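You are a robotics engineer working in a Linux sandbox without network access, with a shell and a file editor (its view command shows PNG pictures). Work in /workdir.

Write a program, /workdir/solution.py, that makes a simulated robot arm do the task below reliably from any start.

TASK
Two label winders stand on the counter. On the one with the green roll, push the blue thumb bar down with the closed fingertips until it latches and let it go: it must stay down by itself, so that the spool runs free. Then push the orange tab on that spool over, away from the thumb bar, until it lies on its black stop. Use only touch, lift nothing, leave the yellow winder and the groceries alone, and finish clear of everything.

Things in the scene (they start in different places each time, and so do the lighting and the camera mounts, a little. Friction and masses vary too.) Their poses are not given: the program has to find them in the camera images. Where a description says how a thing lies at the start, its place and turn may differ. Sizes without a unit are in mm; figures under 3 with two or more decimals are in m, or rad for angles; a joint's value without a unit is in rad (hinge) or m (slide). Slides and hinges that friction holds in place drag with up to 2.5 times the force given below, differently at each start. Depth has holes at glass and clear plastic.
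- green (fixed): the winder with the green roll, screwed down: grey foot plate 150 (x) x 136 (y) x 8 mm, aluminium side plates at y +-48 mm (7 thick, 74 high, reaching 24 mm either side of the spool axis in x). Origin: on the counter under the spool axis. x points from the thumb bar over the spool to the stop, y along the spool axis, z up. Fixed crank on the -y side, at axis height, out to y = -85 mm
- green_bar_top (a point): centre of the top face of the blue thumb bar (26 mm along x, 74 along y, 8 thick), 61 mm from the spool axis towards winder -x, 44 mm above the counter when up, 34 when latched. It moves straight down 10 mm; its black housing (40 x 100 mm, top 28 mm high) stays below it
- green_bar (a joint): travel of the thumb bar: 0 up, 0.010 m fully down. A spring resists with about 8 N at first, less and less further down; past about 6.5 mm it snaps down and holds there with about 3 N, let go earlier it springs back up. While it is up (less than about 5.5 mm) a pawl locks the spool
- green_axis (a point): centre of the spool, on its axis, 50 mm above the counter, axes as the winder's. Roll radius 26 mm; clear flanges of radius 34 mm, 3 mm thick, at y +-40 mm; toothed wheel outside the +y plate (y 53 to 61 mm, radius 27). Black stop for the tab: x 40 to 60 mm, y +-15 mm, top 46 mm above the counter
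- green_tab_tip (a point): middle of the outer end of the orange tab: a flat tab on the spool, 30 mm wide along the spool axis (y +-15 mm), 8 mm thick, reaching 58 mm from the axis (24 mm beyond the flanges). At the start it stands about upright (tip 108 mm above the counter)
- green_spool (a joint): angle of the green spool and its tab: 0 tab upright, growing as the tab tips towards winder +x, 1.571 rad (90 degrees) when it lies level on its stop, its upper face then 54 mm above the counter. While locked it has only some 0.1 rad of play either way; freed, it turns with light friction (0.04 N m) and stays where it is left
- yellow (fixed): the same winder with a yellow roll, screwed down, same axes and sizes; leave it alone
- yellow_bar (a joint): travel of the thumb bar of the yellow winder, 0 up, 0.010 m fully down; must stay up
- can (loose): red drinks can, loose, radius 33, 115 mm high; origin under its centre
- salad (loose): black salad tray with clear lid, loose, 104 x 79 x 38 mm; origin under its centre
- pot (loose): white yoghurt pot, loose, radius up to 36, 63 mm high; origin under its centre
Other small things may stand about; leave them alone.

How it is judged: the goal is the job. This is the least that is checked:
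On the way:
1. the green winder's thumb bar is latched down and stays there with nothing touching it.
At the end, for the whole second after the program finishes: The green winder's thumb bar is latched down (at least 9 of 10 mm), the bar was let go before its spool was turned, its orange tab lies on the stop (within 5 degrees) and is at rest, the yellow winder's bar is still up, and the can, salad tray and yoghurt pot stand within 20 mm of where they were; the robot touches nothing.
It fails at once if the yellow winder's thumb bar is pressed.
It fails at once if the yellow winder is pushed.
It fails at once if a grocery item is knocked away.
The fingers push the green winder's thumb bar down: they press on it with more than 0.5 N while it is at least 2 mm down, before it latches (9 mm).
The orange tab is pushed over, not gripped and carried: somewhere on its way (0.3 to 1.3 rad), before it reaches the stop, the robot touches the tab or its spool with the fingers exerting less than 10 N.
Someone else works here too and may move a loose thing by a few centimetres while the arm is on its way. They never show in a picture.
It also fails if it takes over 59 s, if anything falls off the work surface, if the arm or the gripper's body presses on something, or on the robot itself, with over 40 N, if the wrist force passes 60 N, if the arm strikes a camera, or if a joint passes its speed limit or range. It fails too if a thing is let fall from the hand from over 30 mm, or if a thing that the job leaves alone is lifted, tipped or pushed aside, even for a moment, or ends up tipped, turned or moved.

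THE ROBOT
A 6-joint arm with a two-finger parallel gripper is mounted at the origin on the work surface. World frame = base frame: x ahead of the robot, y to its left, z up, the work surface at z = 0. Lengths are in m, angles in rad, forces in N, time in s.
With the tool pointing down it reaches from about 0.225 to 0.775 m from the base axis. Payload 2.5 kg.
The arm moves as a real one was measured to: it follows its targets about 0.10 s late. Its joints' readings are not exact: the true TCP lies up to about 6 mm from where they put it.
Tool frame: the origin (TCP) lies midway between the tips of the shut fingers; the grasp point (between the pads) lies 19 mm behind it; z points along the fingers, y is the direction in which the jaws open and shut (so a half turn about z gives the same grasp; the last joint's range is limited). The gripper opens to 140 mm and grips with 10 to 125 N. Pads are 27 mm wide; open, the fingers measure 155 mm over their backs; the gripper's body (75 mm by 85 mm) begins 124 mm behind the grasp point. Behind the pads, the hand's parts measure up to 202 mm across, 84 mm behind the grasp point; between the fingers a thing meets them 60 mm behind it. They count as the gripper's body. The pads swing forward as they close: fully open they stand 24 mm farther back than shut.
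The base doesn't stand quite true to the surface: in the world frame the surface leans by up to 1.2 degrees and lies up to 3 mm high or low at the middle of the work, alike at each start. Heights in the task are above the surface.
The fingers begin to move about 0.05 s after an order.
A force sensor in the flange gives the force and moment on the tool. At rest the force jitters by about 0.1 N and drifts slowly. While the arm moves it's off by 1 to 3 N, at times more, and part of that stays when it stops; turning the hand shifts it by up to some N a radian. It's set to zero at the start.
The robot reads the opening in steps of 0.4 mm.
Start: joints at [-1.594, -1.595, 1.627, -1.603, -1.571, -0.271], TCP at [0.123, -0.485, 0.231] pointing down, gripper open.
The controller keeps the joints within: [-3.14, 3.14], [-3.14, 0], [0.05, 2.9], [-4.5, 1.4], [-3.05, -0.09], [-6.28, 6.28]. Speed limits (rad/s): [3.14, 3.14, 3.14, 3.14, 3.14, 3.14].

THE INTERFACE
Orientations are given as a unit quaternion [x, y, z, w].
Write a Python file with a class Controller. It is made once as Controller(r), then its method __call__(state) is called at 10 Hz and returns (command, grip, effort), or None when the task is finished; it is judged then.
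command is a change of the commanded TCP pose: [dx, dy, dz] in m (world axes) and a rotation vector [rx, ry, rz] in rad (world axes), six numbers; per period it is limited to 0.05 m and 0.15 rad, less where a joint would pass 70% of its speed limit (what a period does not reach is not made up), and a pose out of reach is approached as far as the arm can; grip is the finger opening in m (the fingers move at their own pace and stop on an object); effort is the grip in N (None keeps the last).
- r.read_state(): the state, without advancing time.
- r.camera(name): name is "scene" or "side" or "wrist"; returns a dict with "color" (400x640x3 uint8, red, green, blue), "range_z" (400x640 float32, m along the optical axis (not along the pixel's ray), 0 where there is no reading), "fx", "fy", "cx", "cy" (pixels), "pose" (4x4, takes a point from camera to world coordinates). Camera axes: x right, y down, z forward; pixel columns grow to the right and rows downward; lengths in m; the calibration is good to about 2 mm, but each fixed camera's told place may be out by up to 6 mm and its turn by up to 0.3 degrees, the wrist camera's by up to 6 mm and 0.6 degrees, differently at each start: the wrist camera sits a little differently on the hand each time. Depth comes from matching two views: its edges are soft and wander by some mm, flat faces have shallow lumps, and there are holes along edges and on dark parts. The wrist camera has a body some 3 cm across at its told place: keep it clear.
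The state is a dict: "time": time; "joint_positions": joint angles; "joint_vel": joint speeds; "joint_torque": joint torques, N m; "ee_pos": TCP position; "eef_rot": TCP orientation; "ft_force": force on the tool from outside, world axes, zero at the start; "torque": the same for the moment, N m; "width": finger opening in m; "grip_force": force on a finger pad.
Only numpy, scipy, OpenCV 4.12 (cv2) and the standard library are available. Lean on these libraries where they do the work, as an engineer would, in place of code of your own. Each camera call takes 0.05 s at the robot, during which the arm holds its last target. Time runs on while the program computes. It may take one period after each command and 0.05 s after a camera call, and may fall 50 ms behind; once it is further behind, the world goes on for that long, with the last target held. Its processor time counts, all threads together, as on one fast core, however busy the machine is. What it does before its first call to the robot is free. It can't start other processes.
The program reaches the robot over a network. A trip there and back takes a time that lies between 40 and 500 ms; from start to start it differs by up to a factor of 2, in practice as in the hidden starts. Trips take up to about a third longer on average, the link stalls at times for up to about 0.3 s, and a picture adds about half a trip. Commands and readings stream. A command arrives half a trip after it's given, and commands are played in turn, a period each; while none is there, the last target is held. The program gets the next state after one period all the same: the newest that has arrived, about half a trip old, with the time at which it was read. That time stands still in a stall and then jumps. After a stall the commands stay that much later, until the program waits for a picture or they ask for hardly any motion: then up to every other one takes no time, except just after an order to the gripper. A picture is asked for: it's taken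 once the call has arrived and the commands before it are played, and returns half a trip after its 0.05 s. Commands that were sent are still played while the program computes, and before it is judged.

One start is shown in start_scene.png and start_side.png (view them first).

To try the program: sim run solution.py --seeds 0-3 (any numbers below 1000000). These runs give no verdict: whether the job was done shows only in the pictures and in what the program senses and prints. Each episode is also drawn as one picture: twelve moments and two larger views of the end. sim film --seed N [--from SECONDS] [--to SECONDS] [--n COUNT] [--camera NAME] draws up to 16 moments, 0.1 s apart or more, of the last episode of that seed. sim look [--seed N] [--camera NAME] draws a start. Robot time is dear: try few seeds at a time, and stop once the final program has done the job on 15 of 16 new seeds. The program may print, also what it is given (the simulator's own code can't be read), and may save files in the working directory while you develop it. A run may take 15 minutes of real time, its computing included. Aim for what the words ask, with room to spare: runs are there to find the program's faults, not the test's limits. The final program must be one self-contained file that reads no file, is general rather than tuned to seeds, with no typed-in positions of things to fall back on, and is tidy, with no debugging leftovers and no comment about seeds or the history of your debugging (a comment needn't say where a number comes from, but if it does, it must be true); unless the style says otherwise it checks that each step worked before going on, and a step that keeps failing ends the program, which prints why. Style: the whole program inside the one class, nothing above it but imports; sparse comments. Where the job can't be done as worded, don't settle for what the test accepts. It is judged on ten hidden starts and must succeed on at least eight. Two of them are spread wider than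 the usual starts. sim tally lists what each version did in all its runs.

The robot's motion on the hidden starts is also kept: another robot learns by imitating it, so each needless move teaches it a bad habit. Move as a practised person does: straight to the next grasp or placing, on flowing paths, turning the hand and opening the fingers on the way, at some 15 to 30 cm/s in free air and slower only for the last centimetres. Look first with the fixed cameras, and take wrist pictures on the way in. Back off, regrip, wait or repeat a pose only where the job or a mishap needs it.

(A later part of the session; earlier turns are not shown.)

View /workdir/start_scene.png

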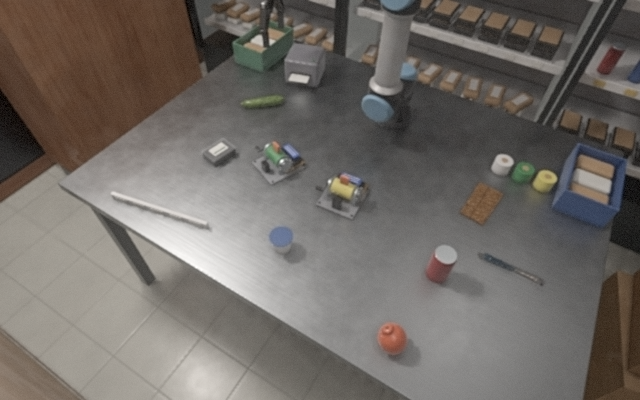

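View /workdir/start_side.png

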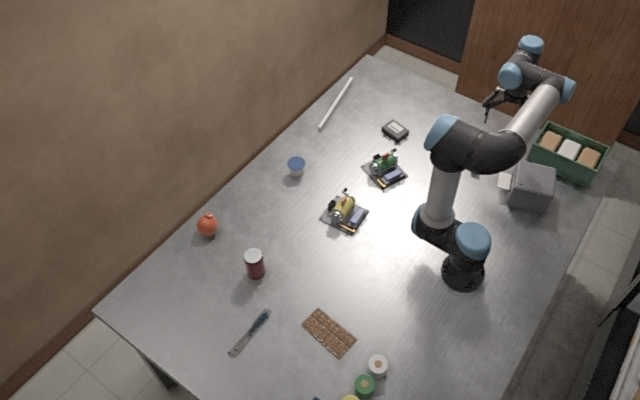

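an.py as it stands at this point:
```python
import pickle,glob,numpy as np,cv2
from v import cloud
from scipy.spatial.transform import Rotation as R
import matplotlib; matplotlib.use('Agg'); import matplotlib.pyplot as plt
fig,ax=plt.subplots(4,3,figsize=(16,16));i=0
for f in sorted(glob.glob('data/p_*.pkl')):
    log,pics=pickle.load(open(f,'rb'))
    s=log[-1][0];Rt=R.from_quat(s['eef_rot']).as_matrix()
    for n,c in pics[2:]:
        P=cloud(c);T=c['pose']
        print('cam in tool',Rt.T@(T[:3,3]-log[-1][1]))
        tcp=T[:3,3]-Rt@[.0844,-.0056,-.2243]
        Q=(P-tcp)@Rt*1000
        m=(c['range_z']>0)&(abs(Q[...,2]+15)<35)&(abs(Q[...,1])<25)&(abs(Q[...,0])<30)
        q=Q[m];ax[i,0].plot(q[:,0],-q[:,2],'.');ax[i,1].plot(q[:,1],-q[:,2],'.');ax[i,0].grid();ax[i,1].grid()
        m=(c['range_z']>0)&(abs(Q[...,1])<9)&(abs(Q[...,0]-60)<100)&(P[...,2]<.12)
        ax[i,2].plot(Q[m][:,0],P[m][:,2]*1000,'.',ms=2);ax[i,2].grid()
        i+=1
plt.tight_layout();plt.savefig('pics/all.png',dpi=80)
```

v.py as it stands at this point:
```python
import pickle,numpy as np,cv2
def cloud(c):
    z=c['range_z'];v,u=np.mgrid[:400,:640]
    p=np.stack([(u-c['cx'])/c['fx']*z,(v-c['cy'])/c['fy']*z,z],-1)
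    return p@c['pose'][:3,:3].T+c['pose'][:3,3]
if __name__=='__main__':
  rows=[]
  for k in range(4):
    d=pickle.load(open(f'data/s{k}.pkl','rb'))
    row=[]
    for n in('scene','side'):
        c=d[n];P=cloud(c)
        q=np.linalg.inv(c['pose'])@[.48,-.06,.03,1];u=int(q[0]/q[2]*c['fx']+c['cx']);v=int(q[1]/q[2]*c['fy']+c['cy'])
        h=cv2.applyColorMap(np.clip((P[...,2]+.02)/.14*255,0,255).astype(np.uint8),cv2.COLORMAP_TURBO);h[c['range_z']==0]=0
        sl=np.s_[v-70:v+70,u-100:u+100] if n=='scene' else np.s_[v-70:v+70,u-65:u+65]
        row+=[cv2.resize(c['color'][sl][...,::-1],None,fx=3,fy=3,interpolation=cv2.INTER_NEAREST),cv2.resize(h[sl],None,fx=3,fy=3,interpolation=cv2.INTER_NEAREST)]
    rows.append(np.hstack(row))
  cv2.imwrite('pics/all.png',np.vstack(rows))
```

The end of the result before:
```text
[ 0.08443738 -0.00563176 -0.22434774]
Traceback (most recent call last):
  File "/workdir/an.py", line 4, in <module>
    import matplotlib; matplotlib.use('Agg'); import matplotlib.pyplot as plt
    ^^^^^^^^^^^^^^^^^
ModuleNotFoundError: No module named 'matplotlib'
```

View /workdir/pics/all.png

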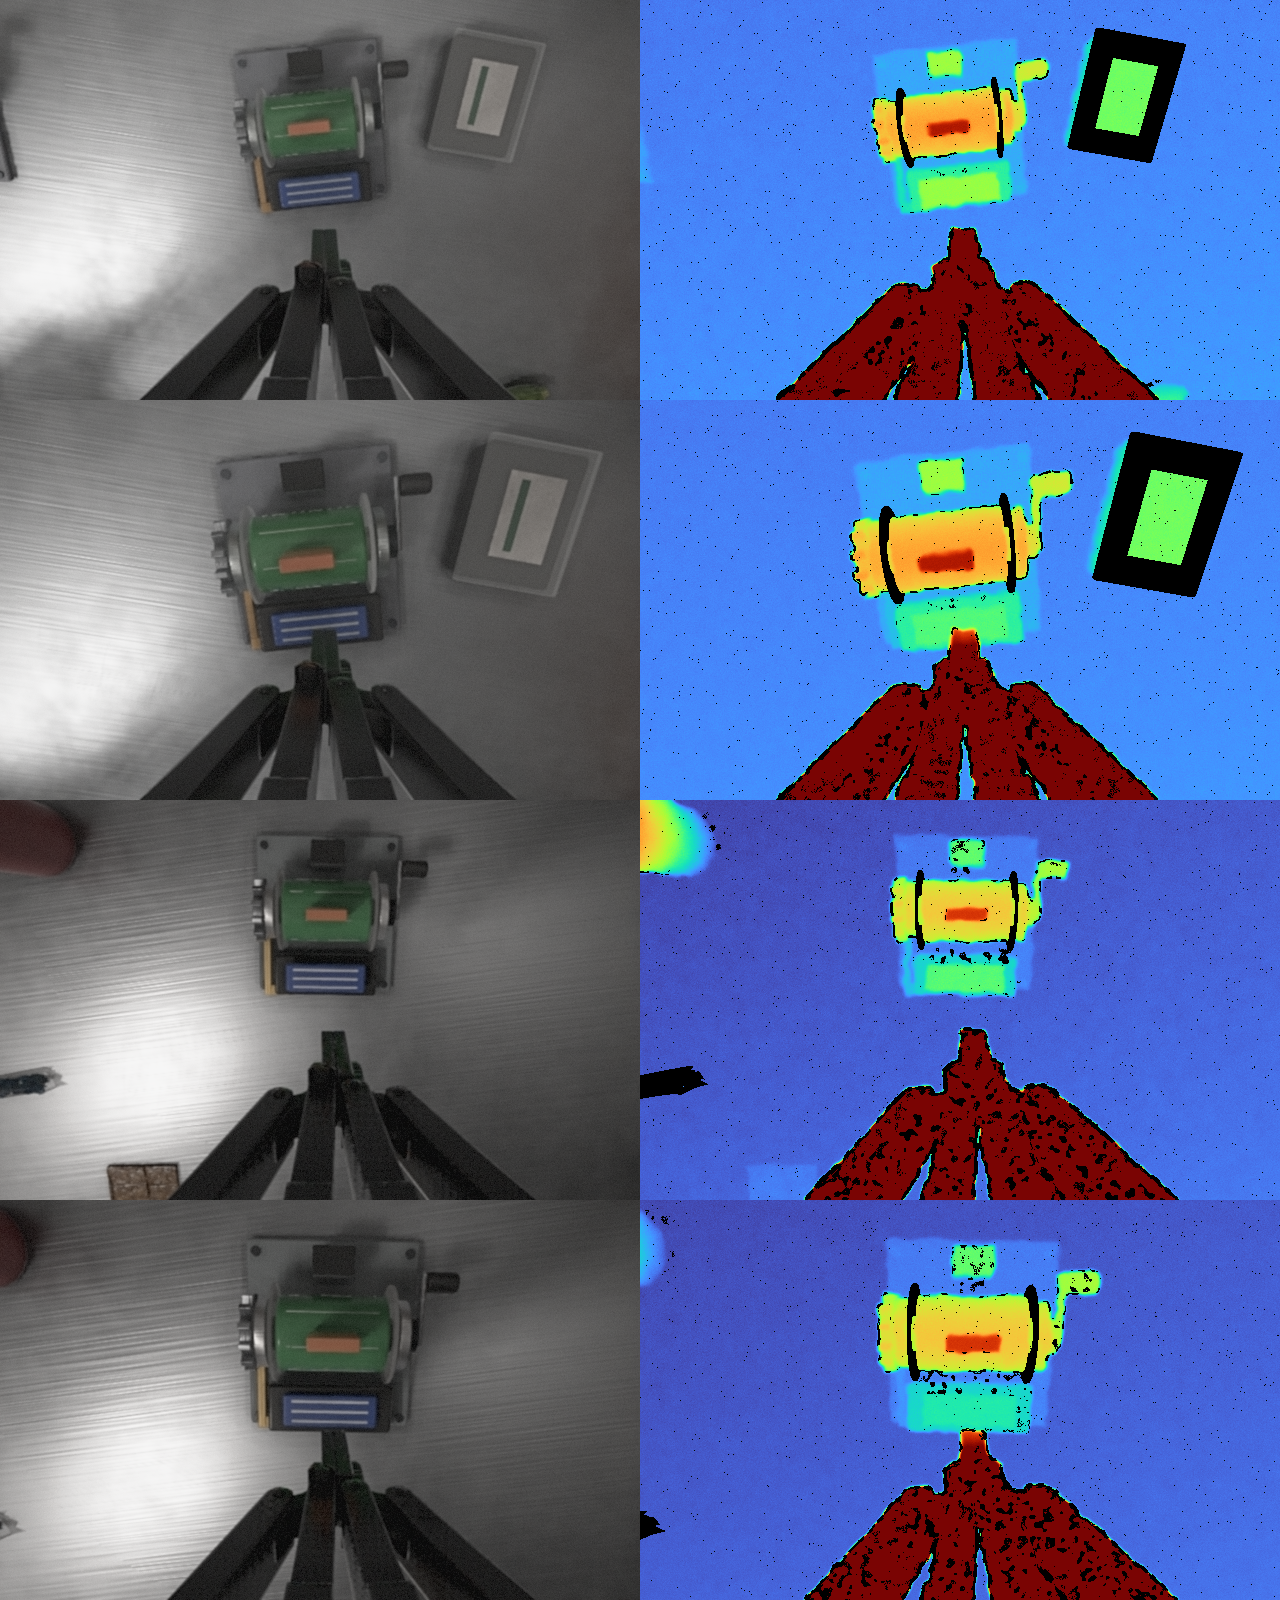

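```bash
cd /workdir; cat > an.py <<'E'
import pickle,glob,numpy as np,cv2
from v import cloud
from scipy.spatial.transform import Rotation as R
def plot(x,y,x0,x1,y0,y1,s):
    im=np.full((int((y1-y0)*s),int((x1-x0)*s),3),255,np.uint8)
    for a in range(x0,x1,10): im[:,int((a-x0)*s)]=200 if a else 80
    for a in range(y0+10,y1+1,10): im[int((y1-a)*s)]=200 if a else 80
    for a,b in zip(x,y): cv2.circle(im,(int((a-x0)*s),int((y1-b)*s)),1,(200,0,0),-1)
    return im
rows=[]
for f in sorted(glob.glob('data/p_*.pkl')):
    log,pics=pickle.load(open(f,'rb'))
    s=log[-1][0];Rt=R.from_quat(s['eef_rot']).as_matrix()
    for n,c in pics[2:]:
        P=cloud(c);T=c['pose']
        tcp=T[:3,3]-Rt@[.08444,-.00563,-.22435];print(tcp)
        Q=(P-tcp)@Rt*1000
        m=(c['range_z']>0)&(abs(Q[...,2]+15)<35)&(abs(Q[...,1])<25)&(abs(Q[...,0])<30)
        q=Q[m];a=plot(q[:,0],-q[:,2],-30,30,-20,50,6);b=plot(q[:,1],-q[:,2],-30,30,-20,50,6)
        m=(c['range_z']>0)&(abs(Q[...,1])<9)&(abs(Q[...,0]-60)<100)&(P[...,2]<.12)
        rows.append(np.hstack([a,b,plot(Q[m][:,0],P[m][:,2]*1000,-40,170,-20,120,3)]))
cv2.imwrite('pics/all.png',np.vstack(rows))
E
python3 an.py
```

View /workdir/pics/all.png

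```text
[ 0.46087949 -0.27804511  0.1601264 ]
[ 0.47535584 -0.27476953  0.09043271]
[0.51469698 0.19341903 0.16013506]
[0.52963897 0.19381927 0.09022583]
```

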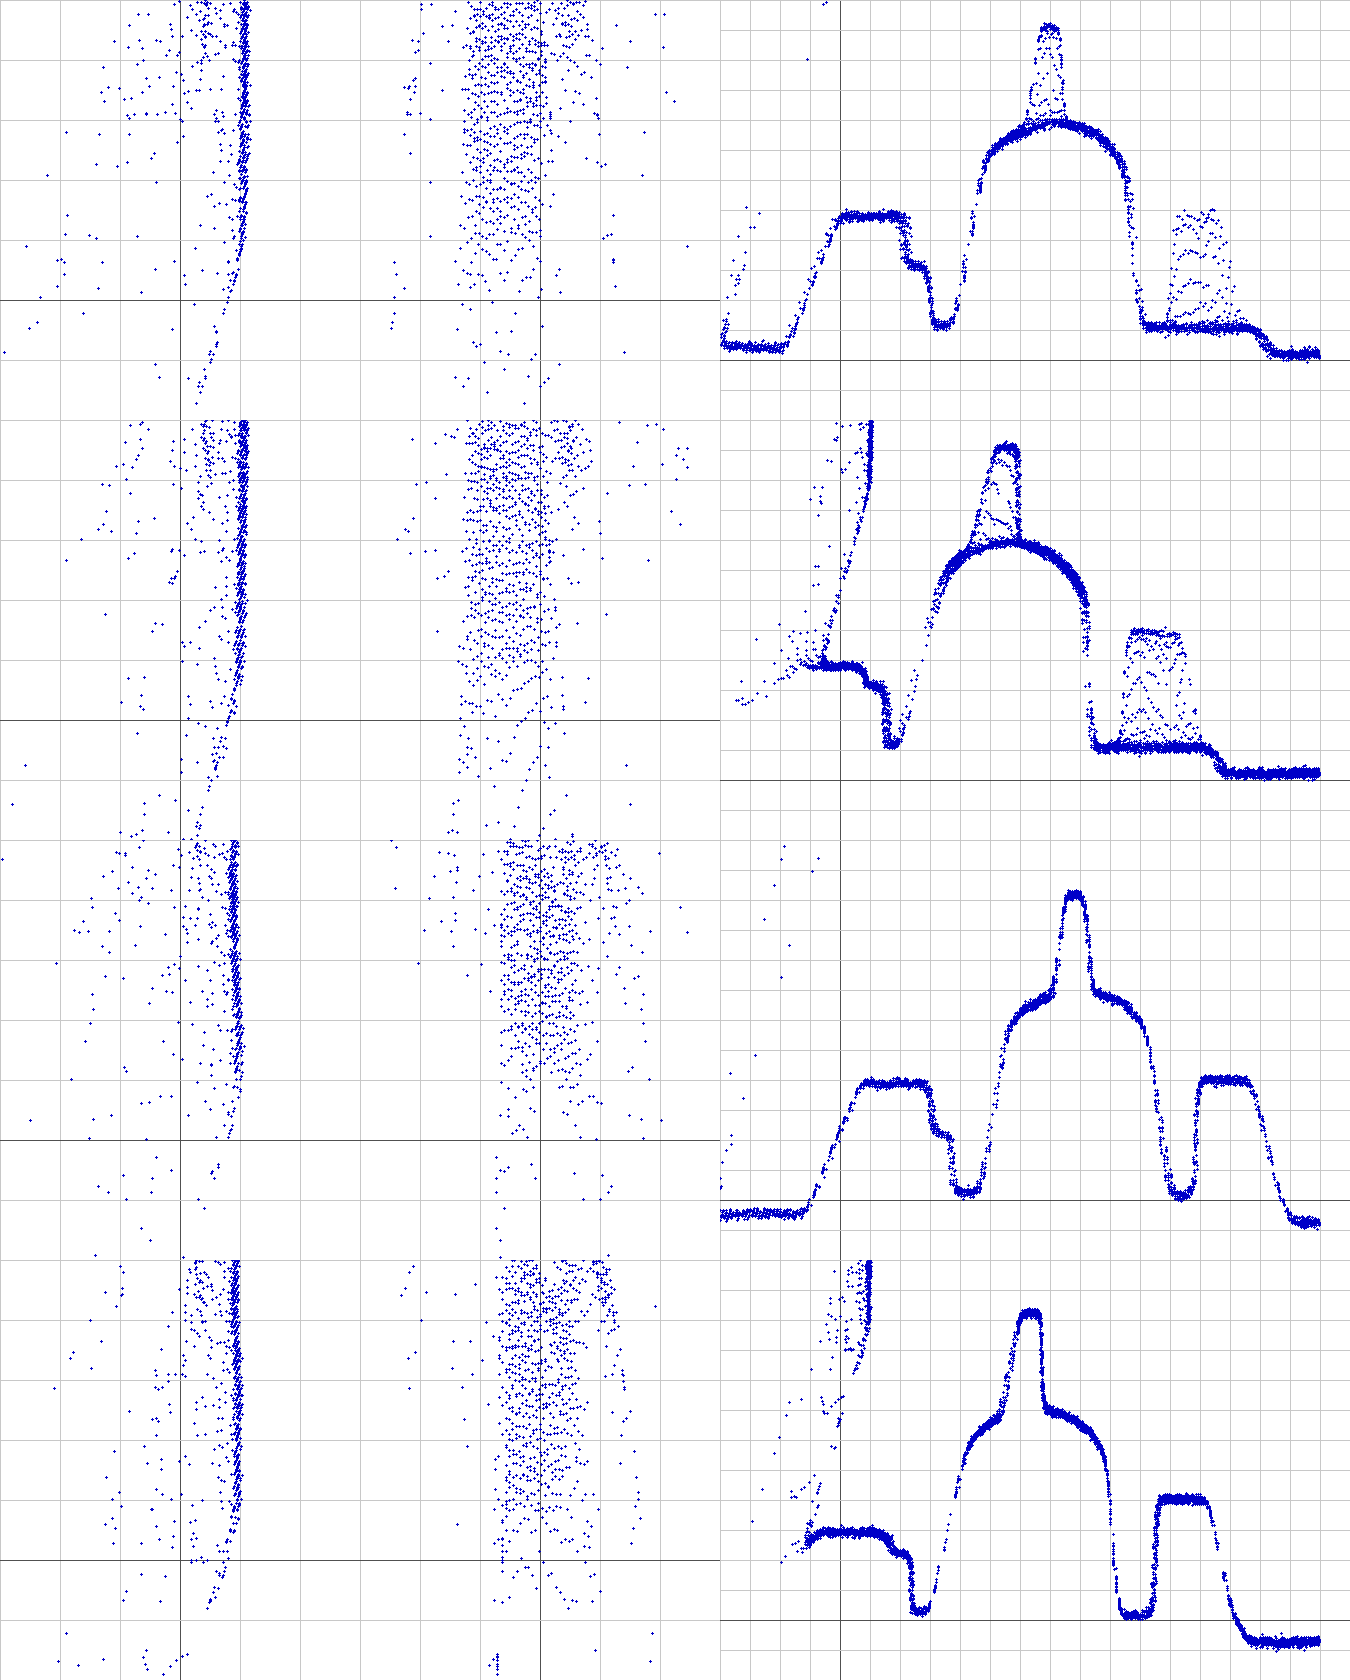

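```bash
cd /workdir; cat > solution.py <<'E'
import cv2
import numpy as np
from scipy.interpolate import BPoly
from scipy.optimize import least_squares
from scipy.spatial import cKDTree
from scipy.spatial.transform import Rotation


class Controller:
    """Latches the green winder's thumb bar, then pushes its tab over onto the stop.

    Paths are given in the winder's frame: x from the bar to the stop, z up from the counter.
    """

    class Failed(Exception):
        pass

    PERIOD = 0.1
    ACCEL = 0.5
    TURN_RATE = 1.2
    TRIES = 3

    BAR_X, BAR_UP, BAR_DOWN = -0.061, 0.044, 0.034
    SPRING, SNAP, STROKE = 8.3, 0.0065, 0.009
    AXIS_Z, TAB_HALF, TAB_DOWN = 0.050, 0.004, 0.054
    PAD_HALF = 0.0135
    SWEEP_RADIUS = 0.039
    LOOKOUT = (-0.078, 0.0, 0.160)
    BEHIND_TAB = (-0.046, 0.0, AXIS_Z + SWEEP_RADIUS)
    CLEAR = (0.028, 0.0, 0.130)

    # Centre and half sizes of a box round the visible part of each coloured piece.
    BOXES = {
        "roll": ((0.0, 0.0, 0.066), (0.018, 0.038, 0.010)),
        "tab": ((0.0, 0.0, 0.092), (0.004, 0.015, 0.016)),
        "bar": ((BAR_X, 0.0, 0.040), (0.013, 0.037, 0.004)),
    }

    def __init__(self, r):
        self.r = r
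        self.state = self.pos = self.rot = None
        self.origin = self.axes = None
        self.steps = self.job()

    def __call__(self, state):
        self.state = state
        if self.pos is None:
            self.pos = np.array(state["ee_pos"], float)
            self.rot = Rotation.from_quat(state["eef_rot"])
        try:
            return next(self.steps), 0.0, 10.0
        except StopIteration:
            print("Done: the bar is latched and the tab lies on its stop.")
        except self.Failed as why:
            print(f"Giving up: {why}.")
        return None

    # The job

    def job(self):
        self.find_winder()
        yield from self.approach()
        yield from self.latch_bar()
        yield from self.turn_tab()

    def approach(self):
        for _ in range(self.TRIES):
            goal = self.to_world(self.LOOKOUT)
            # Stay high until late, and bow outwards if the straight way is near the base.
            via = self.pos + 0.7 * (goal - self.pos) * (1, 1, 0)
            radius = np.hypot(*(self.pos + goal)[:2] / 2)
            via[:2] *= max(1.0, 2 * 0.32 / radius - 1)
            if not (yield from self.follow(self.curve(via, goal), 0.28, guard=25.0)):
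                raise self.Failed("the hand met something on the way to the winder")
            yield from self.wait_until_shut()
            if self.refine_winder() and np.linalg.norm(self.to_world(self.LOOKOUT) - goal) < 0.04:
                return
        raise self.Failed("the wrist camera does not show the green winder's bar and tab")

    def wait_until_shut(self):
        for _ in range(40):
            if self.state["width"] < 0.003:
                return
            yield self.step(self.pos)
        raise self.Failed("the fingers do not shut")

    def latch_bar(self):
        for _ in range(self.TRIES):
            rest = self.force()[2]
            way = self.local_curve((self.BAR_X, 0, 0.09), (self.BAR_X, 0, self.BAR_UP + 0.007))
            if (yield from self.follow(way, 0.18, end_speed=0.02, guard=20.0)):
                yield from self.press_bar(rest)
            yield from self.follow(self.local_curve((self.BAR_X, 0, 0.08), self.BEHIND_TAB), 0.15)
            if self.bar_is_down():
                return
        raise self.Failed("the thumb bar does not stay down")

    def press_bar(self, rest):
        """Feel for the bar's top, then go past the snap point but short of the bottom."""
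        top, strongest = None, 3.0
        for _ in range(60):
            seen, push = self.tip_height(), self.force()[2] - rest
            if push > 15.0:
                break
            if push > strongest and (top is None or seen > top - 0.008):
                # The spring weakens with travel, so its force tells how far down the bar is.
                strongest = push
                top = seen + self.SNAP * max(0.0, 1 - push / self.SPRING)
            if top is None:
                if seen < self.BAR_DOWN - 0.005:
                    break
                # Readings come late: never lead them by enough to miss the spring.
                floor = min(seen, self.BAR_UP + 0.003) - 0.004
            else:
                floor = top - self.STROKE
                if seen < floor + 0.002:
                    break
            yield self.sink(0.0015, floor)
        if top is not None:
            self.origin = self.to_world((0, 0, top - self.BAR_UP))

    def turn_tab(self):
        # The pads' rear corner circles the roll while their front edge, then their end, pushes.
        radius = self.SWEEP_RADIUS
        last = np.arccos((self.TAB_DOWN + 0.0015 - self.AXIS_Z) / radius)
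        arc = [(self.PAD_HALF + radius * np.sin(a), 0, self.AXIS_Z + radius * np.cos(a))
               for a in np.linspace(0, last, 30)]
        for attempt in range(self.TRIES):
            if attempt:
                back = self.local_curve((self.BEHIND_TAB[0], 0, 0.15), self.BEHIND_TAB)
                yield from self.follow(back, 0.15)
            rest = self.force()[2]
            way = np.vstack([self.pos, self.to_world(arc)])
            if (yield from self.follow(way, 0.08, end_speed=0.005, accel=0.25, guard=15.0)):
                yield from self.seat_tab(rest)
            x = self.to_local(self.pos)[0]
            yield from self.follow(self.local_curve((x, 0, 0.11), self.CLEAR), 0.18)
            if self.tab_is_down():
                return
        raise self.Failed("the tab does not lie on its stop")

    def seat_tab(self, rest):
        for _ in range(40):
            seen = self.tip_height()
            if self.force()[2] - rest > 5.0 or seen < self.TAB_DOWN - 0.005:
                return
            # The arm is stiff: a small lead over the last reading bounds the force.
            yield self.sink(0.0005, min(seen, self.TAB_DOWN + 0.0005) - 0.001)

    # Motion

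    def to_world(self, points):
        return self.origin + np.asarray(points) @ self.axes.T

    def to_local(self, points):
        return (np.asarray(points) - self.origin) @ self.axes

    def force(self):
        return np.asarray(self.state["ft_force"]) @ self.axes

    def tip_height(self):
        return self.to_local(self.state["ee_pos"])[2]

    def curve(self, via, goal):
        return BPoly(np.array([self.pos, via, goal])[:, None], [0, 1])(np.linspace(0, 1, 60))

    def local_curve(self, via, goal):
        return self.curve(self.to_world(via), self.to_world(goal))

    def step(self, pos, turn=(0.0, 0.0, 0.0)):
        command = np.r_[pos - self.pos, turn]
        self.pos, self.rot = pos, Rotation.from_rotvec(turn) * self.rot
        return command

    def sink(self, most, floor):
        drop = np.clip(self.to_local(self.pos)[2] - floor, 0.0, most)
        return self.step(self.pos - drop * self.axes[:, 2])

    def follow(self, way, speed, end_speed=0.0, accel=ACCEL, guard=np.inf):
        """Run along a path, squaring the hand to the winder. False if the force guard stops it."""
        along = np.r_[0, np.cumsum(np.linalg.norm(np.diff(way, axis=0), axis=1))]
        length = along[-1]
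        if length < 1e-4:
            return True
        turn = (Rotation.from_matrix(self.axes * (1, -1, -1)) * self.rot.inv()).as_rotvec()
        speed = min(speed, self.TURN_RATE * length / max(np.linalg.norm(turn), 1e-6))
        s = np.linspace(0, length, 400)
        v = np.sqrt(np.minimum(2 * accel * s, end_speed ** 2 + 2 * accel * (length - s)))
        v = np.minimum(v, speed)
        t = np.r_[0, np.cumsum(2 * np.diff(s) / (v[1:] + v[:-1]))]
        marks = np.interp(np.linspace(0, t[-1], int(t[-1] / self.PERIOD) + 2), t, s)
        rest = self.force()
        for before, mark in zip(marks, marks[1:]):
            if np.linalg.norm(self.force() - rest) > guard:
                return False
            pos = np.array([np.interp(mark, along, axis) for axis in way.T])
            yield self.step(pos, turn * (mark - before) / length)
        return True

    # Vision

    def view(self, name):
        """A picture as world points, heights above the counter and colour masks."""
        cam = self.r.camera(name)
        depth = cam["range_z"]
        lens = np.array([[cam["fx"], 0, cam["cx"]], [0, cam["fy"], cam["cy"]], [0, 0, 1]])
        points = cv2.transform(self.unproject(depth, lens), np.asarray(cam["pose"])[:3])

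        sample, colour = points[::6, ::6], cam["color"][::6, ::6]
        near = (abs(sample[..., 2]) < 0.035) & (np.hypot(sample[..., 0], sample[..., 1]) < 0.85)
        if near.sum() < 200:
            raise self.Failed(f"the {name} camera does not show the counter")
        sample, colour = sample[near], colour[near]
        terms = np.c_[sample[:, :2], np.ones(len(sample))]
        flat = np.ones(len(sample), bool)
        for _ in range(5):
            plane = np.linalg.lstsq(terms[flat], sample[flat, 2], rcond=None)[0]
            error = abs(terms @ plane - sample[:, 2])
            flat = error <= 2.5 * np.median(error)
        height = cv2.transform(points, np.array([[-plane[0], -plane[1], 1, -plane[2]]]))
        height[depth <= 0] = -1.0

        # The grey counter serves as white balance.
        grey = np.median(colour[flat], axis=0) + 1.0
        balanced = cv2.transform(cam["color"], np.diag(grey.mean() / grey))
        hue, saturation, _ = cv2.split(cv2.cvtColor(balanced, cv2.COLOR_RGB2HSV))
        return {
            "points": points, "height": height, "plane": plane, "eye": cam["pose"][:3, 3],
            "roll": (hue > 42) & (hue < 83) & (saturation > 50),
            "tab": ((hue < 14) | (hue > 176)) & (saturation > 70),
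            "bar": (hue > 102) & (hue < 128) & (saturation > 43),
        }

    @staticmethod
    def unproject(depth, lens):
        rows, cols = depth.shape
        right = ((np.arange(cols) - lens[0, 2]) / lens[0, 0]).astype(np.float32)
        down = ((np.arange(rows) - lens[1, 2]) / lens[1, 1]).astype(np.float32)
        return cv2.merge([depth * right, depth * down[:, None], depth])

    def find_winder(self):
        """Rough pose from the fixed cameras: the green blob that has a tab and a bar in place."""
        parts = {name: [] for name in self.BOXES}
        for view in (self.view("scene"), self.view("side")):
            raised = (view["height"] > 0.02) & (view["height"] < 0.13)
            eye = view["eye"]
            for name, found in parts.items():
                mask = view[name] & raised
                points, height = view["points"][mask], view["height"][mask]
                # Slide along the rays to where the counter is at zero: this undoes depth bias.
                scale = (eye[2] - height) / (eye[2] - points[:, 2])
                found.append(np.c_[eye[:2] + (points[:, :2] - eye[:2]) * scale[:, None], height])
        parts = {name: np.vstack(found) for name, found in parts.items()}

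        green = parts["roll"]
        green = green[(abs(green[:, 2] - 0.068) < 0.022) & (np.hypot(*green[:, :2].T) < 0.9), :2]
        fits = []
        while len(green) >= 15 and len(fits) < 6:
            seeds = green[::len(green) // 100 + 1]
            crowd = cKDTree(green).query_ball_point(seeds, 0.04, return_length=True)
            away = np.linalg.norm(green - seeds[crowd.argmax()], axis=1)
            fits.append(self.fit_winder(parts, green[away < 0.06].mean(axis=0)))
            green = green[away > 0.07]
        score, pose = max(fits, key=lambda fit: fit[0], default=(0, None))
        if score == 0:
            raise self.Failed("the fixed cameras do not show a winder with a green roll")
        self.origin = np.r_[pose[:2], 0.0]
        self.axes = Rotation.from_euler("z", pose[2]).as_matrix()

    def fit_winder(self, parts, centre):
        reach = {"roll": 0.06, "tab": 0.04, "bar": 0.10}
        near = {name: points[np.linalg.norm(points[:, :2] - centre, axis=1) < reach[name]]
                for name, points in parts.items()}
        near = {name: points for name, points in near.items() if len(points)}
        if len(near) < 2:
            return 0, None

        def gaps(pose):
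            c, s = np.cos(pose[2]), np.sin(pose[2])
            for name, points in near.items():
                local = (points - (*pose[:2], 0)) @ np.array([[c, -s, 0], [s, c, 0], [0, 0, 1]])
                middle, half = self.BOXES[name]
                yield np.linalg.norm(np.maximum(abs(local - middle) - half, 0), axis=1)

        def misfit(pose):
            return np.concatenate([np.minimum(g, 0.025) / np.sqrt(len(g)) for g in gaps(pose)])

        starts = [(*centre, yaw) for yaw in np.linspace(-np.pi, np.pi, 18, endpoint=False)]
        start = min(starts, key=lambda pose: np.linalg.norm(misfit(pose)))
        pose = least_squares(misfit, start, x_scale=(0.01, 0.01, 0.2), max_nfev=10).x
        return np.prod([float((g < 0.008).sum()) for g in gaps(pose)]), pose

    def refine_winder(self):
        """Exact pose from the wrist camera: the tab is the winder's summit, the bar a blue plateau."""
        view = self.view("wrist")
        points, height = view["points"], view["height"]
        away = np.hypot(points[..., 0] - self.origin[0], points[..., 1] - self.origin[1])
        summit = (away < 0.045) & (height > 0.095) & (height < 0.125)
        roll = (away < 0.06) & (abs(height - 0.07) < 0.015) & view["roll"]
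        if summit.sum() < 40 or roll.sum() < 200:
            return False
        tab = points[summit].mean(axis=0)

        plateau = ((away < 0.12) & (abs(height - self.BAR_UP) < 0.006)).astype(np.uint8)
        plateau = cv2.morphologyEx(plateau, cv2.MORPH_CLOSE, np.ones((3, 3), np.uint8))
        plateau = cv2.morphologyEx(plateau, cv2.MORPH_OPEN, np.ones((7, 7), np.uint8))
        count, labels = cv2.connectedComponents(plateau)
        blue = np.bincount(labels[view["bar"] & (plateau > 0)], minlength=count)
        if blue.max() < 50:
            return False
        face = points[(labels == blue.argmax()) & (abs(height - self.BAR_UP) < 0.006)]
        middle, size, _ = cv2.minAreaRect(face[:, :2].copy())
        bar = np.r_[middle, np.median(face[:, 2])]

        up = np.r_[-view["plane"][:2], 1.0]
        up /= np.linalg.norm(up)
        ahead = (tab - bar) - up * ((tab - bar) @ up)
        span = np.linalg.norm(ahead)
        if abs(span + self.BAR_X) > 0.015:
            return False
        ahead /= span
        self.axes = np.c_[ahead, np.cross(up, ahead), up]
        self.origin = bar - self.axes @ (self.BAR_X, 0, self.BAR_UP) - self.mount_error(view)
        return abs(max(size) - 0.074) < 0.012 and abs(min(size) - 0.026) < 0.010

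    def mount_error(self, view):
        """How far sideways the wrist camera sees the shut pads from where they are."""
        hand = self.rot.inv().apply(view["points"][view["height"] > 0.125] - self.pos)
        pads = hand[np.all(abs(hand - (self.PAD_HALF, 0, -0.022)) < (0.012, 0.018, 0.010), axis=1)]
        if len(pads) < 30:
            return np.zeros(3)
        return self.rot.apply((np.median(pads, axis=0) - (self.PAD_HALF, 0, 0)) * (1, 1, 0))

    def survey(self, low, high):
        """Winder x and height of what the wrist camera sees within a box of the winder's frame."""
        view = self.view("wrist")
        band = (view["height"] > low[2]) & (view["height"] < high[2])
        local = self.to_local(view["points"][band] - self.mount_error(view))
        inside = np.all((local[:, :2] > low[:2]) & (local[:, :2] < high[:2]), axis=1)
        return local[inside, 0], view["height"][band][inside]

    def bar_is_down(self):
        _, height = self.survey((self.BAR_X - 0.008, -0.032, 0.02), (self.BAR_X + 0.008, 0.032, 0.055))
        return len(height) > 50 and np.median(height) < self.BAR_DOWN + 0.004

    def tab_is_down(self):
        x, height = self.survey((0.040, -0.010, 0.03), (0.054, 0.010, 0.11))
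        if len(x) < 30:
            return False
        # An empty stop shows lower than the tab, an unfinished turn higher.
        return abs(np.degrees(np.median(np.arctan2(height - self.TAB_DOWN, x)))) < 3.5
E
cat > mkdev.sh <<'E'
# dev build: the solution plus a logging subclass
cat solution.py - > dev.py <<'F'

import pickle, time
Base = Controller
class Controller(Base):
    def __init__(self, r):
        outer=self; self.log=[]; self.pics=[]
        class R:
            def camera(s,n):
                c=r.camera(n); outer.pics.append((n,c,outer.pos.copy(),outer.rot.as_quat())); return c
        super().__init__(R())
    def __call__(self, s):
        t=time.process_time(); out=super().__call__(s)
        self.log.append((s,self.pos.copy(),self.origin,self.axes,time.process_time()-t))
        if out is None:
            pickle.dump((self.log,self.pics),open('/workdir/data/d_%d_%d.pkl'%tuple(self.origin[:2]*1000),'wb'))
        return out
    def find_winder(self):
        super().find_winder(); self.c0=(self.origin.copy(),np.arctan2(self.axes[1,0],self.axes[0,0]))
    def refine_winder(self):
        ok=super().refine_winder(); y=np.arctan2(self.axes[1,0],self.axes[0,0])
        print('fine',ok,(self.origin*1000).round(),'yaw %.0f'%np.degrees(y),'coarse err',((self.c0[0]-self.origin)*1000).round(),'%.1f'%np.degrees(self.c0[1]-y)); return ok
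    def mount_error(self,v):
        e=super().mount_error(v); print(' mount',(self.rot.inv().apply(e)*1000).round(1),end=''); return e
    def press_bar(self,rest):
        o=self.origin.copy(); yield from super().press_bar(rest); print(' touch-vision %.1f'%((self.origin-o)[2]*1000),'depth %.1f'%((self.BAR_UP-self.to_local(self.pos)[2])*1000))
    def seat_tab(self,rest):
        yield from super().seat_tab(rest); print(' seat z %.1f F %.1f'%(self.tip_height()*1000,self.force()[2]-rest))
    def survey(self,a,b):
        x,h=super().survey(a,b); print(' survey n',len(h),'h %.1f'%(np.median(h)*1000)); return x,h
F
E
sh mkdev.sh; python3 - <<'E'
import pickle,time,glob,numpy as np,dev
from scipy.spatial.transform import Rotation
for f in sorted(glob.glob('data/p_*')):
    log,pics=pickle.load(open(f,'rb'));it=iter(pics)
    class R: camera=staticmethod(lambda n:next(it)[1])
    c=dev.Controller(R);c.rot=Rotation.from_quat(log[-1][0]['eef_rot']);c.pos=log[34][1]
    t=time.process_time();c.find_winder();t1=time.process_time();c.refine_winder();t2=time.process_time();c.pos=log[-1][1];print(c.bar_is_down(),t1-t,t2-t1,time.process_time()-t2)
E
```

```text
 mount [-3.8 -5.3 -0. ]fine True [ 530. -254.    3.] yaw 16 coarse err [  4. -11.  -3.] -5.7
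 mount [0. 0. 0.] survey n 1569 h 34.0
True 0.30073618999999985 0.02536238699999993 0.013133122000000164
 mount [-4.8  2.   0. ]fine True [598. 189.  -6.] yaw -7 coarse err [-7.  0.  6.] 1.7
 mount [-3.9 -0.8 -0. ] survey n 1576 h 34.3
True 0.5549570070000001 0.030233519999999903 0.02015095500000008
```

```bash
cd /workdir; python3 - <<'E'
import re
s=open('solution.py').read()
s=s.replace("self.origin = self.axes = None","self.origin = self.axes = self.skew = None")
s=s.replace("""        self.origin = bar - self.axes @ (self.BAR_X, 0, self.BAR_UP) - self.mount_error(view)
""","""        self.skew = self.mount_error(view)
        self.origin = bar - self.axes @ (self.BAR_X, 0, self.BAR_UP) - self.skew
""")
s=s.replace('[band] - self.mount_error(view))','[band] - self.skew)')
open('solution.py','w').write(s)
E
sh mkdev.sh; python3 - <<'E'
import pickle,time,glob,numpy as np,solution,cProfile,pstats
for k in range(4):
    d=pickle.load(open(f'data/s{k}.pkl','rb'))
    class R: camera=staticmethod(lambda n:d[n])
    c=solution.Controller(R);t=time.process_time()
    p=cProfile.Profile();p.runcall(c.find_winder);print(c.origin,time.process_time()-t)
pstats.Stats(p).sort_stats('tottime').print_stats(6)
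E
sim run dev.py --seeds 2-3
```

```text
[ 0.53417637 -0.2660803   0.        ] 0.07161995500000007
[0.45960558 0.25125008 0.        ] 0.056791145999999904
[ 0.57542198 -0.28935668  0.        ] 0.04644356599999999
[0.59128282 0.19041476 0.        ] 0.06470620800000004
         12187 function calls (12170 primitive calls) in 0.062 seconds

   Ordered by: internal time
   List reduced from 228 to 6 due to restriction <6>

   ncalls  tottime  percall  cumtime  percall filename:lineno(function)
        1    0.011    0.011    0.062    0.062 /workdir/solution.py:241(find_winder)
      386    0.008    0.000    0.013    0.000 /workdir/solution.py:278(gaps)
      518    0.005    0.000    0.005    0.000 {method 'reduce' of 'numpy.ufunc' objects}
        2    0.004    0.002    0.015    0.008 /workdir/solution.py:202(view)
        6    0.003    0.001    0.003    0.001 {transform}


seed 2: ran (12.81 s, 0.07 s of it while the program computed)
  peaks (forces smoothed over 0.04 s; joint_speed as a share of its limit): {'wrist_N': 22.75, 'joint_speed': 0.29}
  printed:
     mount [-5.   3.6 -0. ]fine True [446. 245.  -6.] yaw 3 coarse err [13.  6.  6.] 2.6
     touch-vision -1.6 depth 9.0
     survey n 1061 h 34.0
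     seat z 55.0 F 6.8
     survey n 417 h 53.8
    Done: the bar is latched and the tab lies on its stop.
seed 3: ran (11.83 s, 0.05 s of it while the program computed)
  peaks (forces smoothed over 0.04 s; joint_speed as a share of its limit): {'wrist_N': 9.7, 'joint_speed': 0.19}
  printed:
     mount [-2.5 -0.7  0. ]fine True [ 575. -273.    4.] yaw 6 coarse err [  1. -16.  -4.] -2.2
     touch-vision -3.2 depth 9.0
     survey n 1067 h 34.3
     seat z 54.3 F 5.2
     survey n 422 h 53.9
    Done: the bar is latched and the tab lies on its stop.
seed 2 drawn, picture: /workdir/pics/film_8_2.png
seed 3 drawn, picture: /workdir/pics/film_8_3.png
2 run
```

View /workdir/pics/film_8_2.png

```bash
cd /workdir; cat > tr.py <<'E'
import pickle,sys,numpy as np
log,pics=pickle.load(open(sys.argv[1],'rb'))
o,A=log[-1][2:4];f0=None
for s,p,_,_,cpu in log[int(sys.argv[2]):]:
    f=s['ft_force']@A
    if f0 is None:f0=f
    print('%.2f'%s['time'],((p-o)@A*1000).round(1),((s['ee_pos']-o)@A*1000).round(1),(f-f0).round(1),round(s['grip_force'],1),'%.3f'%cpu)
E
ls data; python3 tr.py data/d_44* 32
```

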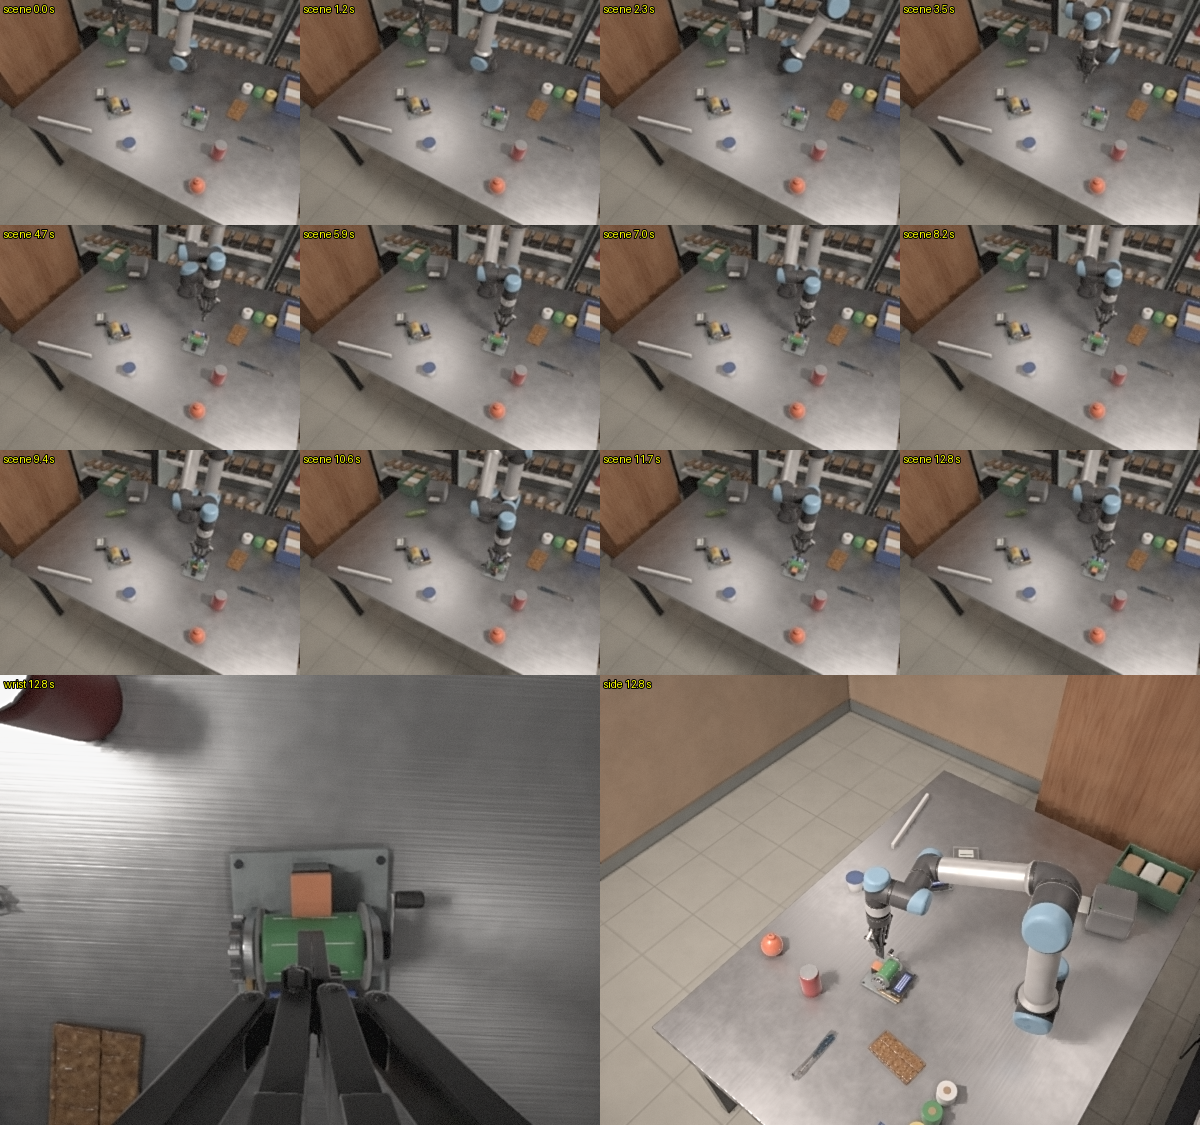

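```text
d_445_244.pkl
d_574_-273.pkl
p_535.pkl
p_590.pkl
s0.pkl
s1.pkl
s2.pkl
s3.pkl
3.79 [-66.9  -4.2 167.1] [-71.4 -53.4 180.4] [0. 0. 0.] 0.0 0.000
3.89 [-66.8  -1.8 166.4] [-69.  -33.9 175.5] [0.4 0.4 0.1] 0.0 0.000
3.99 [-66.6  -1.8 164.1] [-67.7 -19.1 171.5] [ 1.   0.6 -0.4] 0.0 0.075
4.39 [-66.1  -1.6 157.3] [-66.9  -1.8 166.4] [ 0.5 -0.5 -0.1] 0.0 0.000
4.49 [-65.3  -1.3 145.9] [-66.8  -1.8 166.3] [ 0.6 -0.1  0.4] 0.0 0.000
4.60 [-64.2  -1.  130.1] [-66.6  -1.7 164.6] [ 0.4 -0.3  0.9] 0.0 0.000
4.70 [-63.1  -0.7 113. ] [-66.1  -1.6 159.1] [ 0.2 -0.6  1.4] 0.0 0.000
4.73 [-62.2  -0.4  95.8] [-65.8  -1.5 156.2] [ 0.9 -0.2  1.6] 0.0 0.000
4.88 [-61.5  -0.2  78.9] [-64.6  -1.1 138.8] [ 1.2 -0.3 -0.4] 0.0 0.000
4.98 [-61.1  -0.   65.6] [-64.5  -1.1 130.9] [ 0.3 -0.1 -1.3] 0.0 0.000
5.10 [-61.   -0.   56.8] [-63.2  -0.7 122.8] [ 0.8 -0.8  0.2] 0.0 0.000
5.19 [-61.   -0.   52.6] [-62.6  -0.5 108.2] [ 0.6 -0.2 -0.7] 0.0 0.000
5.27 [-61.   -0.   51.1] [-62.   -0.3  95.4] [0.7 0.  0.2] 0.0 0.000
5.40 [-61.    0.   49.6] [-61.4  -0.1  74.3] [ 0.2  0.9 -0.1] 0.0 0.000
5.47 [-61.    0.   48.1] [-61.3  -0.1  66.1] [ 0.1 -0.4 -0.7] 0.0 0.000
5.60 [-61.    0.   46.6] [-61.2  -0.   55.6] [ 0.3  0.5 -0.2] 0.0 0.000
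5.67 [-61.    0.   45.1] [-61.1  -0.   53.2] [ 0.5 -0.3 -0.7] 0.0 0.000
5.80 [-61.    0.   44.6] [-61.   -0.   50.6] [ 0.4 -0.2  0.2] 0.0 0.000
5.90 [-61.    0.   44.6] [-61.   -0.   49.1] [ 0.2 -0.1  0.2] 0.0 0.000
5.96 [-61.    0.   44.2] [-61.   -0.   48.2] [0.  0.2 0. ] 0.0 0.000
6.09 [-61.    0.   42.7] [-61.   -0.   46.2] [0.1 0.3 0. ] 0.0 0.000
6.19 [-61.    0.   41.2] [-61.   -0.   45.1] [0.2 0.1 0.1] 0.0 0.000
6.28 [-61.    0.   40.6] [-61.   -0.   44.6] [ 0.6 -0.3 -0.1] 0.0 0.000
6.40 [-61.    0.   39.1] [-60.9   0.   43.9] [-3.4 -1.2  7.7] 3.9 0.000
6.50 [-61.    0.   37.6] [-61.    0.   42.4] [-2.6 -1.   5.4] 2.9 0.000
6.58 [-61.    0.   36.1] [-61.    0.   41.5] [-1.5 -0.7  4. ] 2.2 0.000
6.70 [-61.   0.  35.] [-61.    0.   40.2] [-0.9 -0.4  2.7] 1.5 0.000
6.78 [-61.   0.  35.] [-61.   0.  39.] [-0.2 -0.   1.5] 0.9 0.000
6.90 [-61.   0.  35.] [-61.   -0.   37.1] [0.3 0.  0.1] 0.0 0.000
6.98 [-61.    0.   37.4] [-61.   -0.   35.9] [ 0.4 -0.1  0.3] 0.0 0.000
7.10 [-60.8   0.   44.6] [-61.   -0.   35.1] [-0.  -0.1  0. ] 0.0 0.000
7.20 [-59.9   0.   56.6] [-61.  -0.  35.] [ 0.2 -0.3  0.2] 0.0 0.000
7.29 [-57.2   0.   71.1] [-61.1  -0.   35.9] [-0.1 -0.3 -0. ] 0.0 0.000
7.39 [-52.6   0.   82.1] [-61.1  -0.   39.8] [ 0.   0.2 -1.4] 0.0 0.000
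7.49 [-48.    0.   87.6] [-60.6  -0.   48.3] [ 0.5  0.  -1.1] 0.0 0.000
7.60 [-46.   0.  89.] [-58.8  -0.   62. ] [ 0.4 -0.4 -0.5] 0.0 0.000
7.70 [-44.8   0.   89. ] [-55.2   0.   74.8] [ 0.2  0.2 -1. ] 0.0 0.027
8.11 [-41.3  -0.   89. ] [-46.  -0.  89.] [ 0.2 -0.1 -0.5] 0.0 0.000
8.17 [-35.5   0.   89. ] [-46.  -0.  89.] [ 0.2 -0.2 -0.6] 0.0 0.000
8.30 [-27.8   0.   89. ] [-45.2   0.   89. ] [-0.5  0.2 -0.5] 0.0 0.000
8.39 [-20.1   0.   89. ] [-42.9   0.   89. ] [ 0.7 -0.1 -0.7] 0.0 0.000
8.51 [-12.4   0.   89. ] [-38.5   0.   89. ] [-0.6 -0.3 -0.8] 0.0 0.000
8.58 [-4.6  0.  89. ] [-33.7   0.   89.1] [-0.2 -0.3 -1.3] 0.0 0.000
8.70 [ 3.1  0.  89. ] [-25.    0.   89.1] [-0.  -0.2 -0.7] 0.0 0.000
8.81 [10.8  0.  89. ] [-16.7   0.   89. ] [-5.9 -0.4  1.5] 1.5 0.000
8.90 [18.6 -0.  88.7] [-9.8  0.1 89. ] [-2.   0.4  0. ] 1.1 0.000
9.01 [26.1  0.  86.9] [-1.7  0.  88.8] [-3.5  0.2 -1.2] 1.0 0.000
9.07 [33.1 -0.  83.7] [ 3.5  0.  88.8] [-3.  -0.1 -1. ] 0.9 0.000
9.20 [39.4 -0.  79.2] [13.3  0.  88.7] [-2.1  0.3 -1.4] 0.8 0.000
9.29 [44.6  0.  73.5] [20.3  0.  87.9] [-2.1 -0.2 -0.2] 0.8 0.000
9.38 [48.6 -0.  66.9] [26.8  0.  86.2] [-2.6 -0.1  0.4] 0.7 0.000
9.51 [50.9 -0.  61. ] [35.1  0.  81.9] [-2.2 -0.8  0.1] 0.7 0.000
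9.59 [51.8 -0.  57.1] [40.2  0.  78. ] [-0.8 -0.5  0.7] 0.5 0.001
9.62 [52.1  0.  55.5] [41.6  0.  76.6] [-1.2 -0.2  0.9] 0.6 0.000
9.79 [52.1  0.  55. ] [48.8  0.  65.8] [-1.  -0.4  1. ] 0.6 0.000
9.91 [52.1 -0.  54.5] [50.8 -0.  60.5] [-0.9 -0.7  0.9] 0.6 0.000
9.99 [52.1 -0.  54. ] [51.5  0.  57.7] [-1.   0.1  1.3] 0.6 0.001
10.10 [52.1 -0.  53.5] [51.9  0.  55.7] [-0.8 -0.1  0.7] 0.6 0.000
10.20 [52.1  0.  55.6] [52.  0. 55.] [-2.9 -0.6  5.8] 3.0 0.000
10.30 [52.  -0.  61.8] [52.1  0.  54.9] [-6.1 -1.4 12.4] 6.4 0.000
10.38 [51.4 -0.  72.1] [52.1  0.1 54.8] [-8.8 -1.5 18.3] 9.2 0.000
10.49 [49.5 -0.  86.5] [52.   0.1 54.9] [-7.7 -1.9 13.3] 6.9 0.000
10.60 [ 45.6  -0.  102.4] [51.9  0.  56.6] [ 0.2 -0.1 -1.1] 0.0 0.000
10.69 [ 39.8  -0.  115.7] [51.7 -0.  62. ] [ 1.2  0.6 -1.3] 0.0 0.000
10.80 [ 33.9  -0.  124.2] [51.  -0.  73.1] [ 0.3 -0.3 -0.9] 0.0 0.000
10.88 [ 29.6  -0.  128.6] [49.7 -0.  83.4] [ 0.1 -0.  -0.9] 0.0 0.000
10.97 [ 28.   0. 130.] [46.4 -0.  98.7] [0.9 0.3 0.1] 0.0 0.000
11.09 [ 28.   0. 130.] [ 40.3   0.  114.2] [0.  0.1 0.2] 0.0 0.059
```

```bash
cd /workdir; python3 - <<'E'
s=open('solution.py').read()
def rep(a,b):
    global s
    assert s.count(a)==1,a
    s=s.replace(a,b)
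rep("import cv2\n","from collections import deque\n\nimport cv2\n")
rep("        self.steps = self.job()\n","        self.forces = deque(maxlen=7)\n        self.steps = self.job()\n")
rep("        self.state = state\n","        self.state = state\n        self.forces.append(np.array(state[\"ft_force\"], float))\n")
rep("""            rest = self.force()[2]
            way = self.local_curve((self.BAR_X, 0, 0.09)""","""            way = self.local_curve((self.BAR_X, 0, 0.09)""")
rep("yield from self.press_bar(rest)","yield from self.press_bar(self.resting_force()[2])")
rep("self.TAB_DOWN + 0.0015 - self.AXIS_Z","self.TAB_DOWN + 0.002 - self.AXIS_Z")
rep("""        for attempt in range(self.TRIES):
            if attempt:
                back = self.local_curve((self.BEHIND_TAB[0], 0, 0.15), self.BEHIND_TAB)
                yield from self.follow(back, 0.15)
            rest = self.force()[2]
            way = np.vstack([self.pos, self.to_world(arc)])
            if (yield from self.follow(way, 0.08, end_speed=0.005, accel=0.25, guard=15.0)):
                yield from self.seat_tab(rest)
            x = self.to_local(self.pos)[0]
            yield from self.follow(self.local_curve((x, 0, 0.11), self.CLEAR), 0.18)
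            if self.tab_is_down():
                return
""","""        for _ in range(self.TRIES):
            rest = self.resting_force()[2]
            way = np.vstack([self.pos, self.to_world(arc)])
            if (yield from self.follow(way, 0.08, end_speed=0.004, accel=0.25, guard=15.0)):
                yield from self.seat_tab(rest)
                yield from self.follow(self.local_curve((arc[-1][0], 0, 0.11), self.CLEAR), 0.18)
                if self.tab_is_down():
                    return
            yield from self.follow(self.local_curve((-0.04, 0, 0.14), self.BEHIND_TAB), 0.15)
            if not self.bar_is_down():
                yield from self.latch_bar()
""")
rep("self.sink(0.0005, min(seen, self.TAB_DOWN + 0.0005) - 0.001)","self.sink(0.0004, min(seen, self.TAB_DOWN + 0.0015) - 0.0008)")
rep("""        return np.asarray(self.state["ft_force"]) @ self.axes
""","""        return self.forces[-1] @ self.axes

    def resting_force(self):
        return np.median(self.forces, axis=0) @ self.axes
""")
rep("        rest = self.force()\n","        rest = self.resting_force()\n")
rep("AXIS_Z, TAB_HALF, TAB_DOWN = 0.050, 0.004, 0.054","AXIS_Z, TAB_DOWN = 0.050, 0.054")
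open('solution.py','w').write(s)
E
sh mkdev.sh; sim run dev.py --seeds 10-15
```

```text
seed 10: ran (12.15 s)
  peaks (forces smoothed over 0.04 s; joint_speed as a share of its limit): {'wrist_N': 12.25, 'joint_speed': 0.27}
  printed:
     mount [-4.9 -2.5 -0. ]fine True [500.  89.  -4.] yaw -1 coarse err [5. 0. 4.] 2.5
     touch-vision -0.1 depth 9.0
     survey n 1012 h 33.8
     seat z 54.5 F 7.6
     survey n 412 h 53.5
    Done: the bar is latched and the tab lies on its stop.
seed 11: ran (12.21 s)
  peaks (forces smoothed over 0.04 s; joint_speed as a share of its limit): {'wrist_N': 11.02, 'joint_speed': 0.29}
  printed:
     mount [-6.8  4.3 -0. ]fine True [469. 162.  -8.] yaw 1 coarse err [ 4. -8.  8.] -0.9
     touch-vision 2.3 depth 9.0
     survey n 1021 h 34.3
     seat z 55.1 F 7.5
     survey n 404 h 54.0
    Done: the bar is latched and the tab lies on its stop.
seed 12: ran (11.83 s)
  peaks (forces smoothed over 0.04 s; joint_speed as a share of its limit): {'wrist_N': 9.0, 'joint_speed': 0.19}
  printed:
     mount [ 0.2  0.1 -0. ]fine True [ 600. -250.    5.] yaw -33 coarse err [13. -8. -5.] 2.2
     touch-vision -4.9 depth 9.0
     survey n 1047 h 34.1
     seat z 54.9 F 5.3
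     survey n 425 h 54.0
    Done: the bar is latched and the tab lies on its stop.
seed 13: ran (12.17 s)
  peaks (forces smoothed over 0.04 s; joint_speed as a share of its limit): {'wrist_N': 10.78, 'joint_speed': 0.22}
  printed:
     mount [-2.3  5.   0. ]fine True [518. -68.   2.] yaw -0 coarse err [-6. -7. -2.] -0.5
     touch-vision -3.4 depth 9.0
     survey n 1033 h 34.2
     seat z 53.7 F 7.0
     survey n 418 h 54.0
    Done: the bar is latched and the tab lies on its stop.
seed 14: ran (12.73 s)
  peaks (forces smoothed over 0.04 s; joint_speed as a share of its limit): {'wrist_N': 8.45, 'joint_speed': 0.19}
  printed:
     mount [-6.3 -0.6 -0. ]fine True [671. -88.  -2.] yaw 42 coarse err [ 7. -5.  2.] -3.9
     touch-vision -0.8 depth 9.0
     survey n 1017 h 34.3
     seat z 53.6 F 6.2
     survey n 394 h 54.1
    Done: the bar is latched and the tab lies on its stop.
seed 15: ran (14.24 s)
  peaks (forces smoothed over 0.04 s; joint_speed as a share of its limit): {'wrist_N': 12.6, 'joint_speed': 0.28}
  printed:
     mount [ 0.4 -4.6  0. ]fine True [500. 233.  -2.] yaw -30 coarse err [ 4. -4.  2.] -3.8
     touch-vision -5.4 depth 9.0
     survey n 1084 h 33.9
     seat z 55.5 F 5.7
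     survey n 440 h 53.9
    Done: the bar is latched and the tab lies on its stop.
seed 10 drawn, picture: /workdir/pics/film_14_10.png
seed 11 drawn, picture: /workdir/pics/film_14_11.png
seed 12 drawn, picture: /workdir/pics/film_14_12.png
seed 13 drawn, picture: /workdir/pics/film_14_13.png
seed 14 drawn, picture: /workdir/pics/film_14_14.png
seed 15 drawn, picture: /workdir/pics/film_14_15.png
6 run
```

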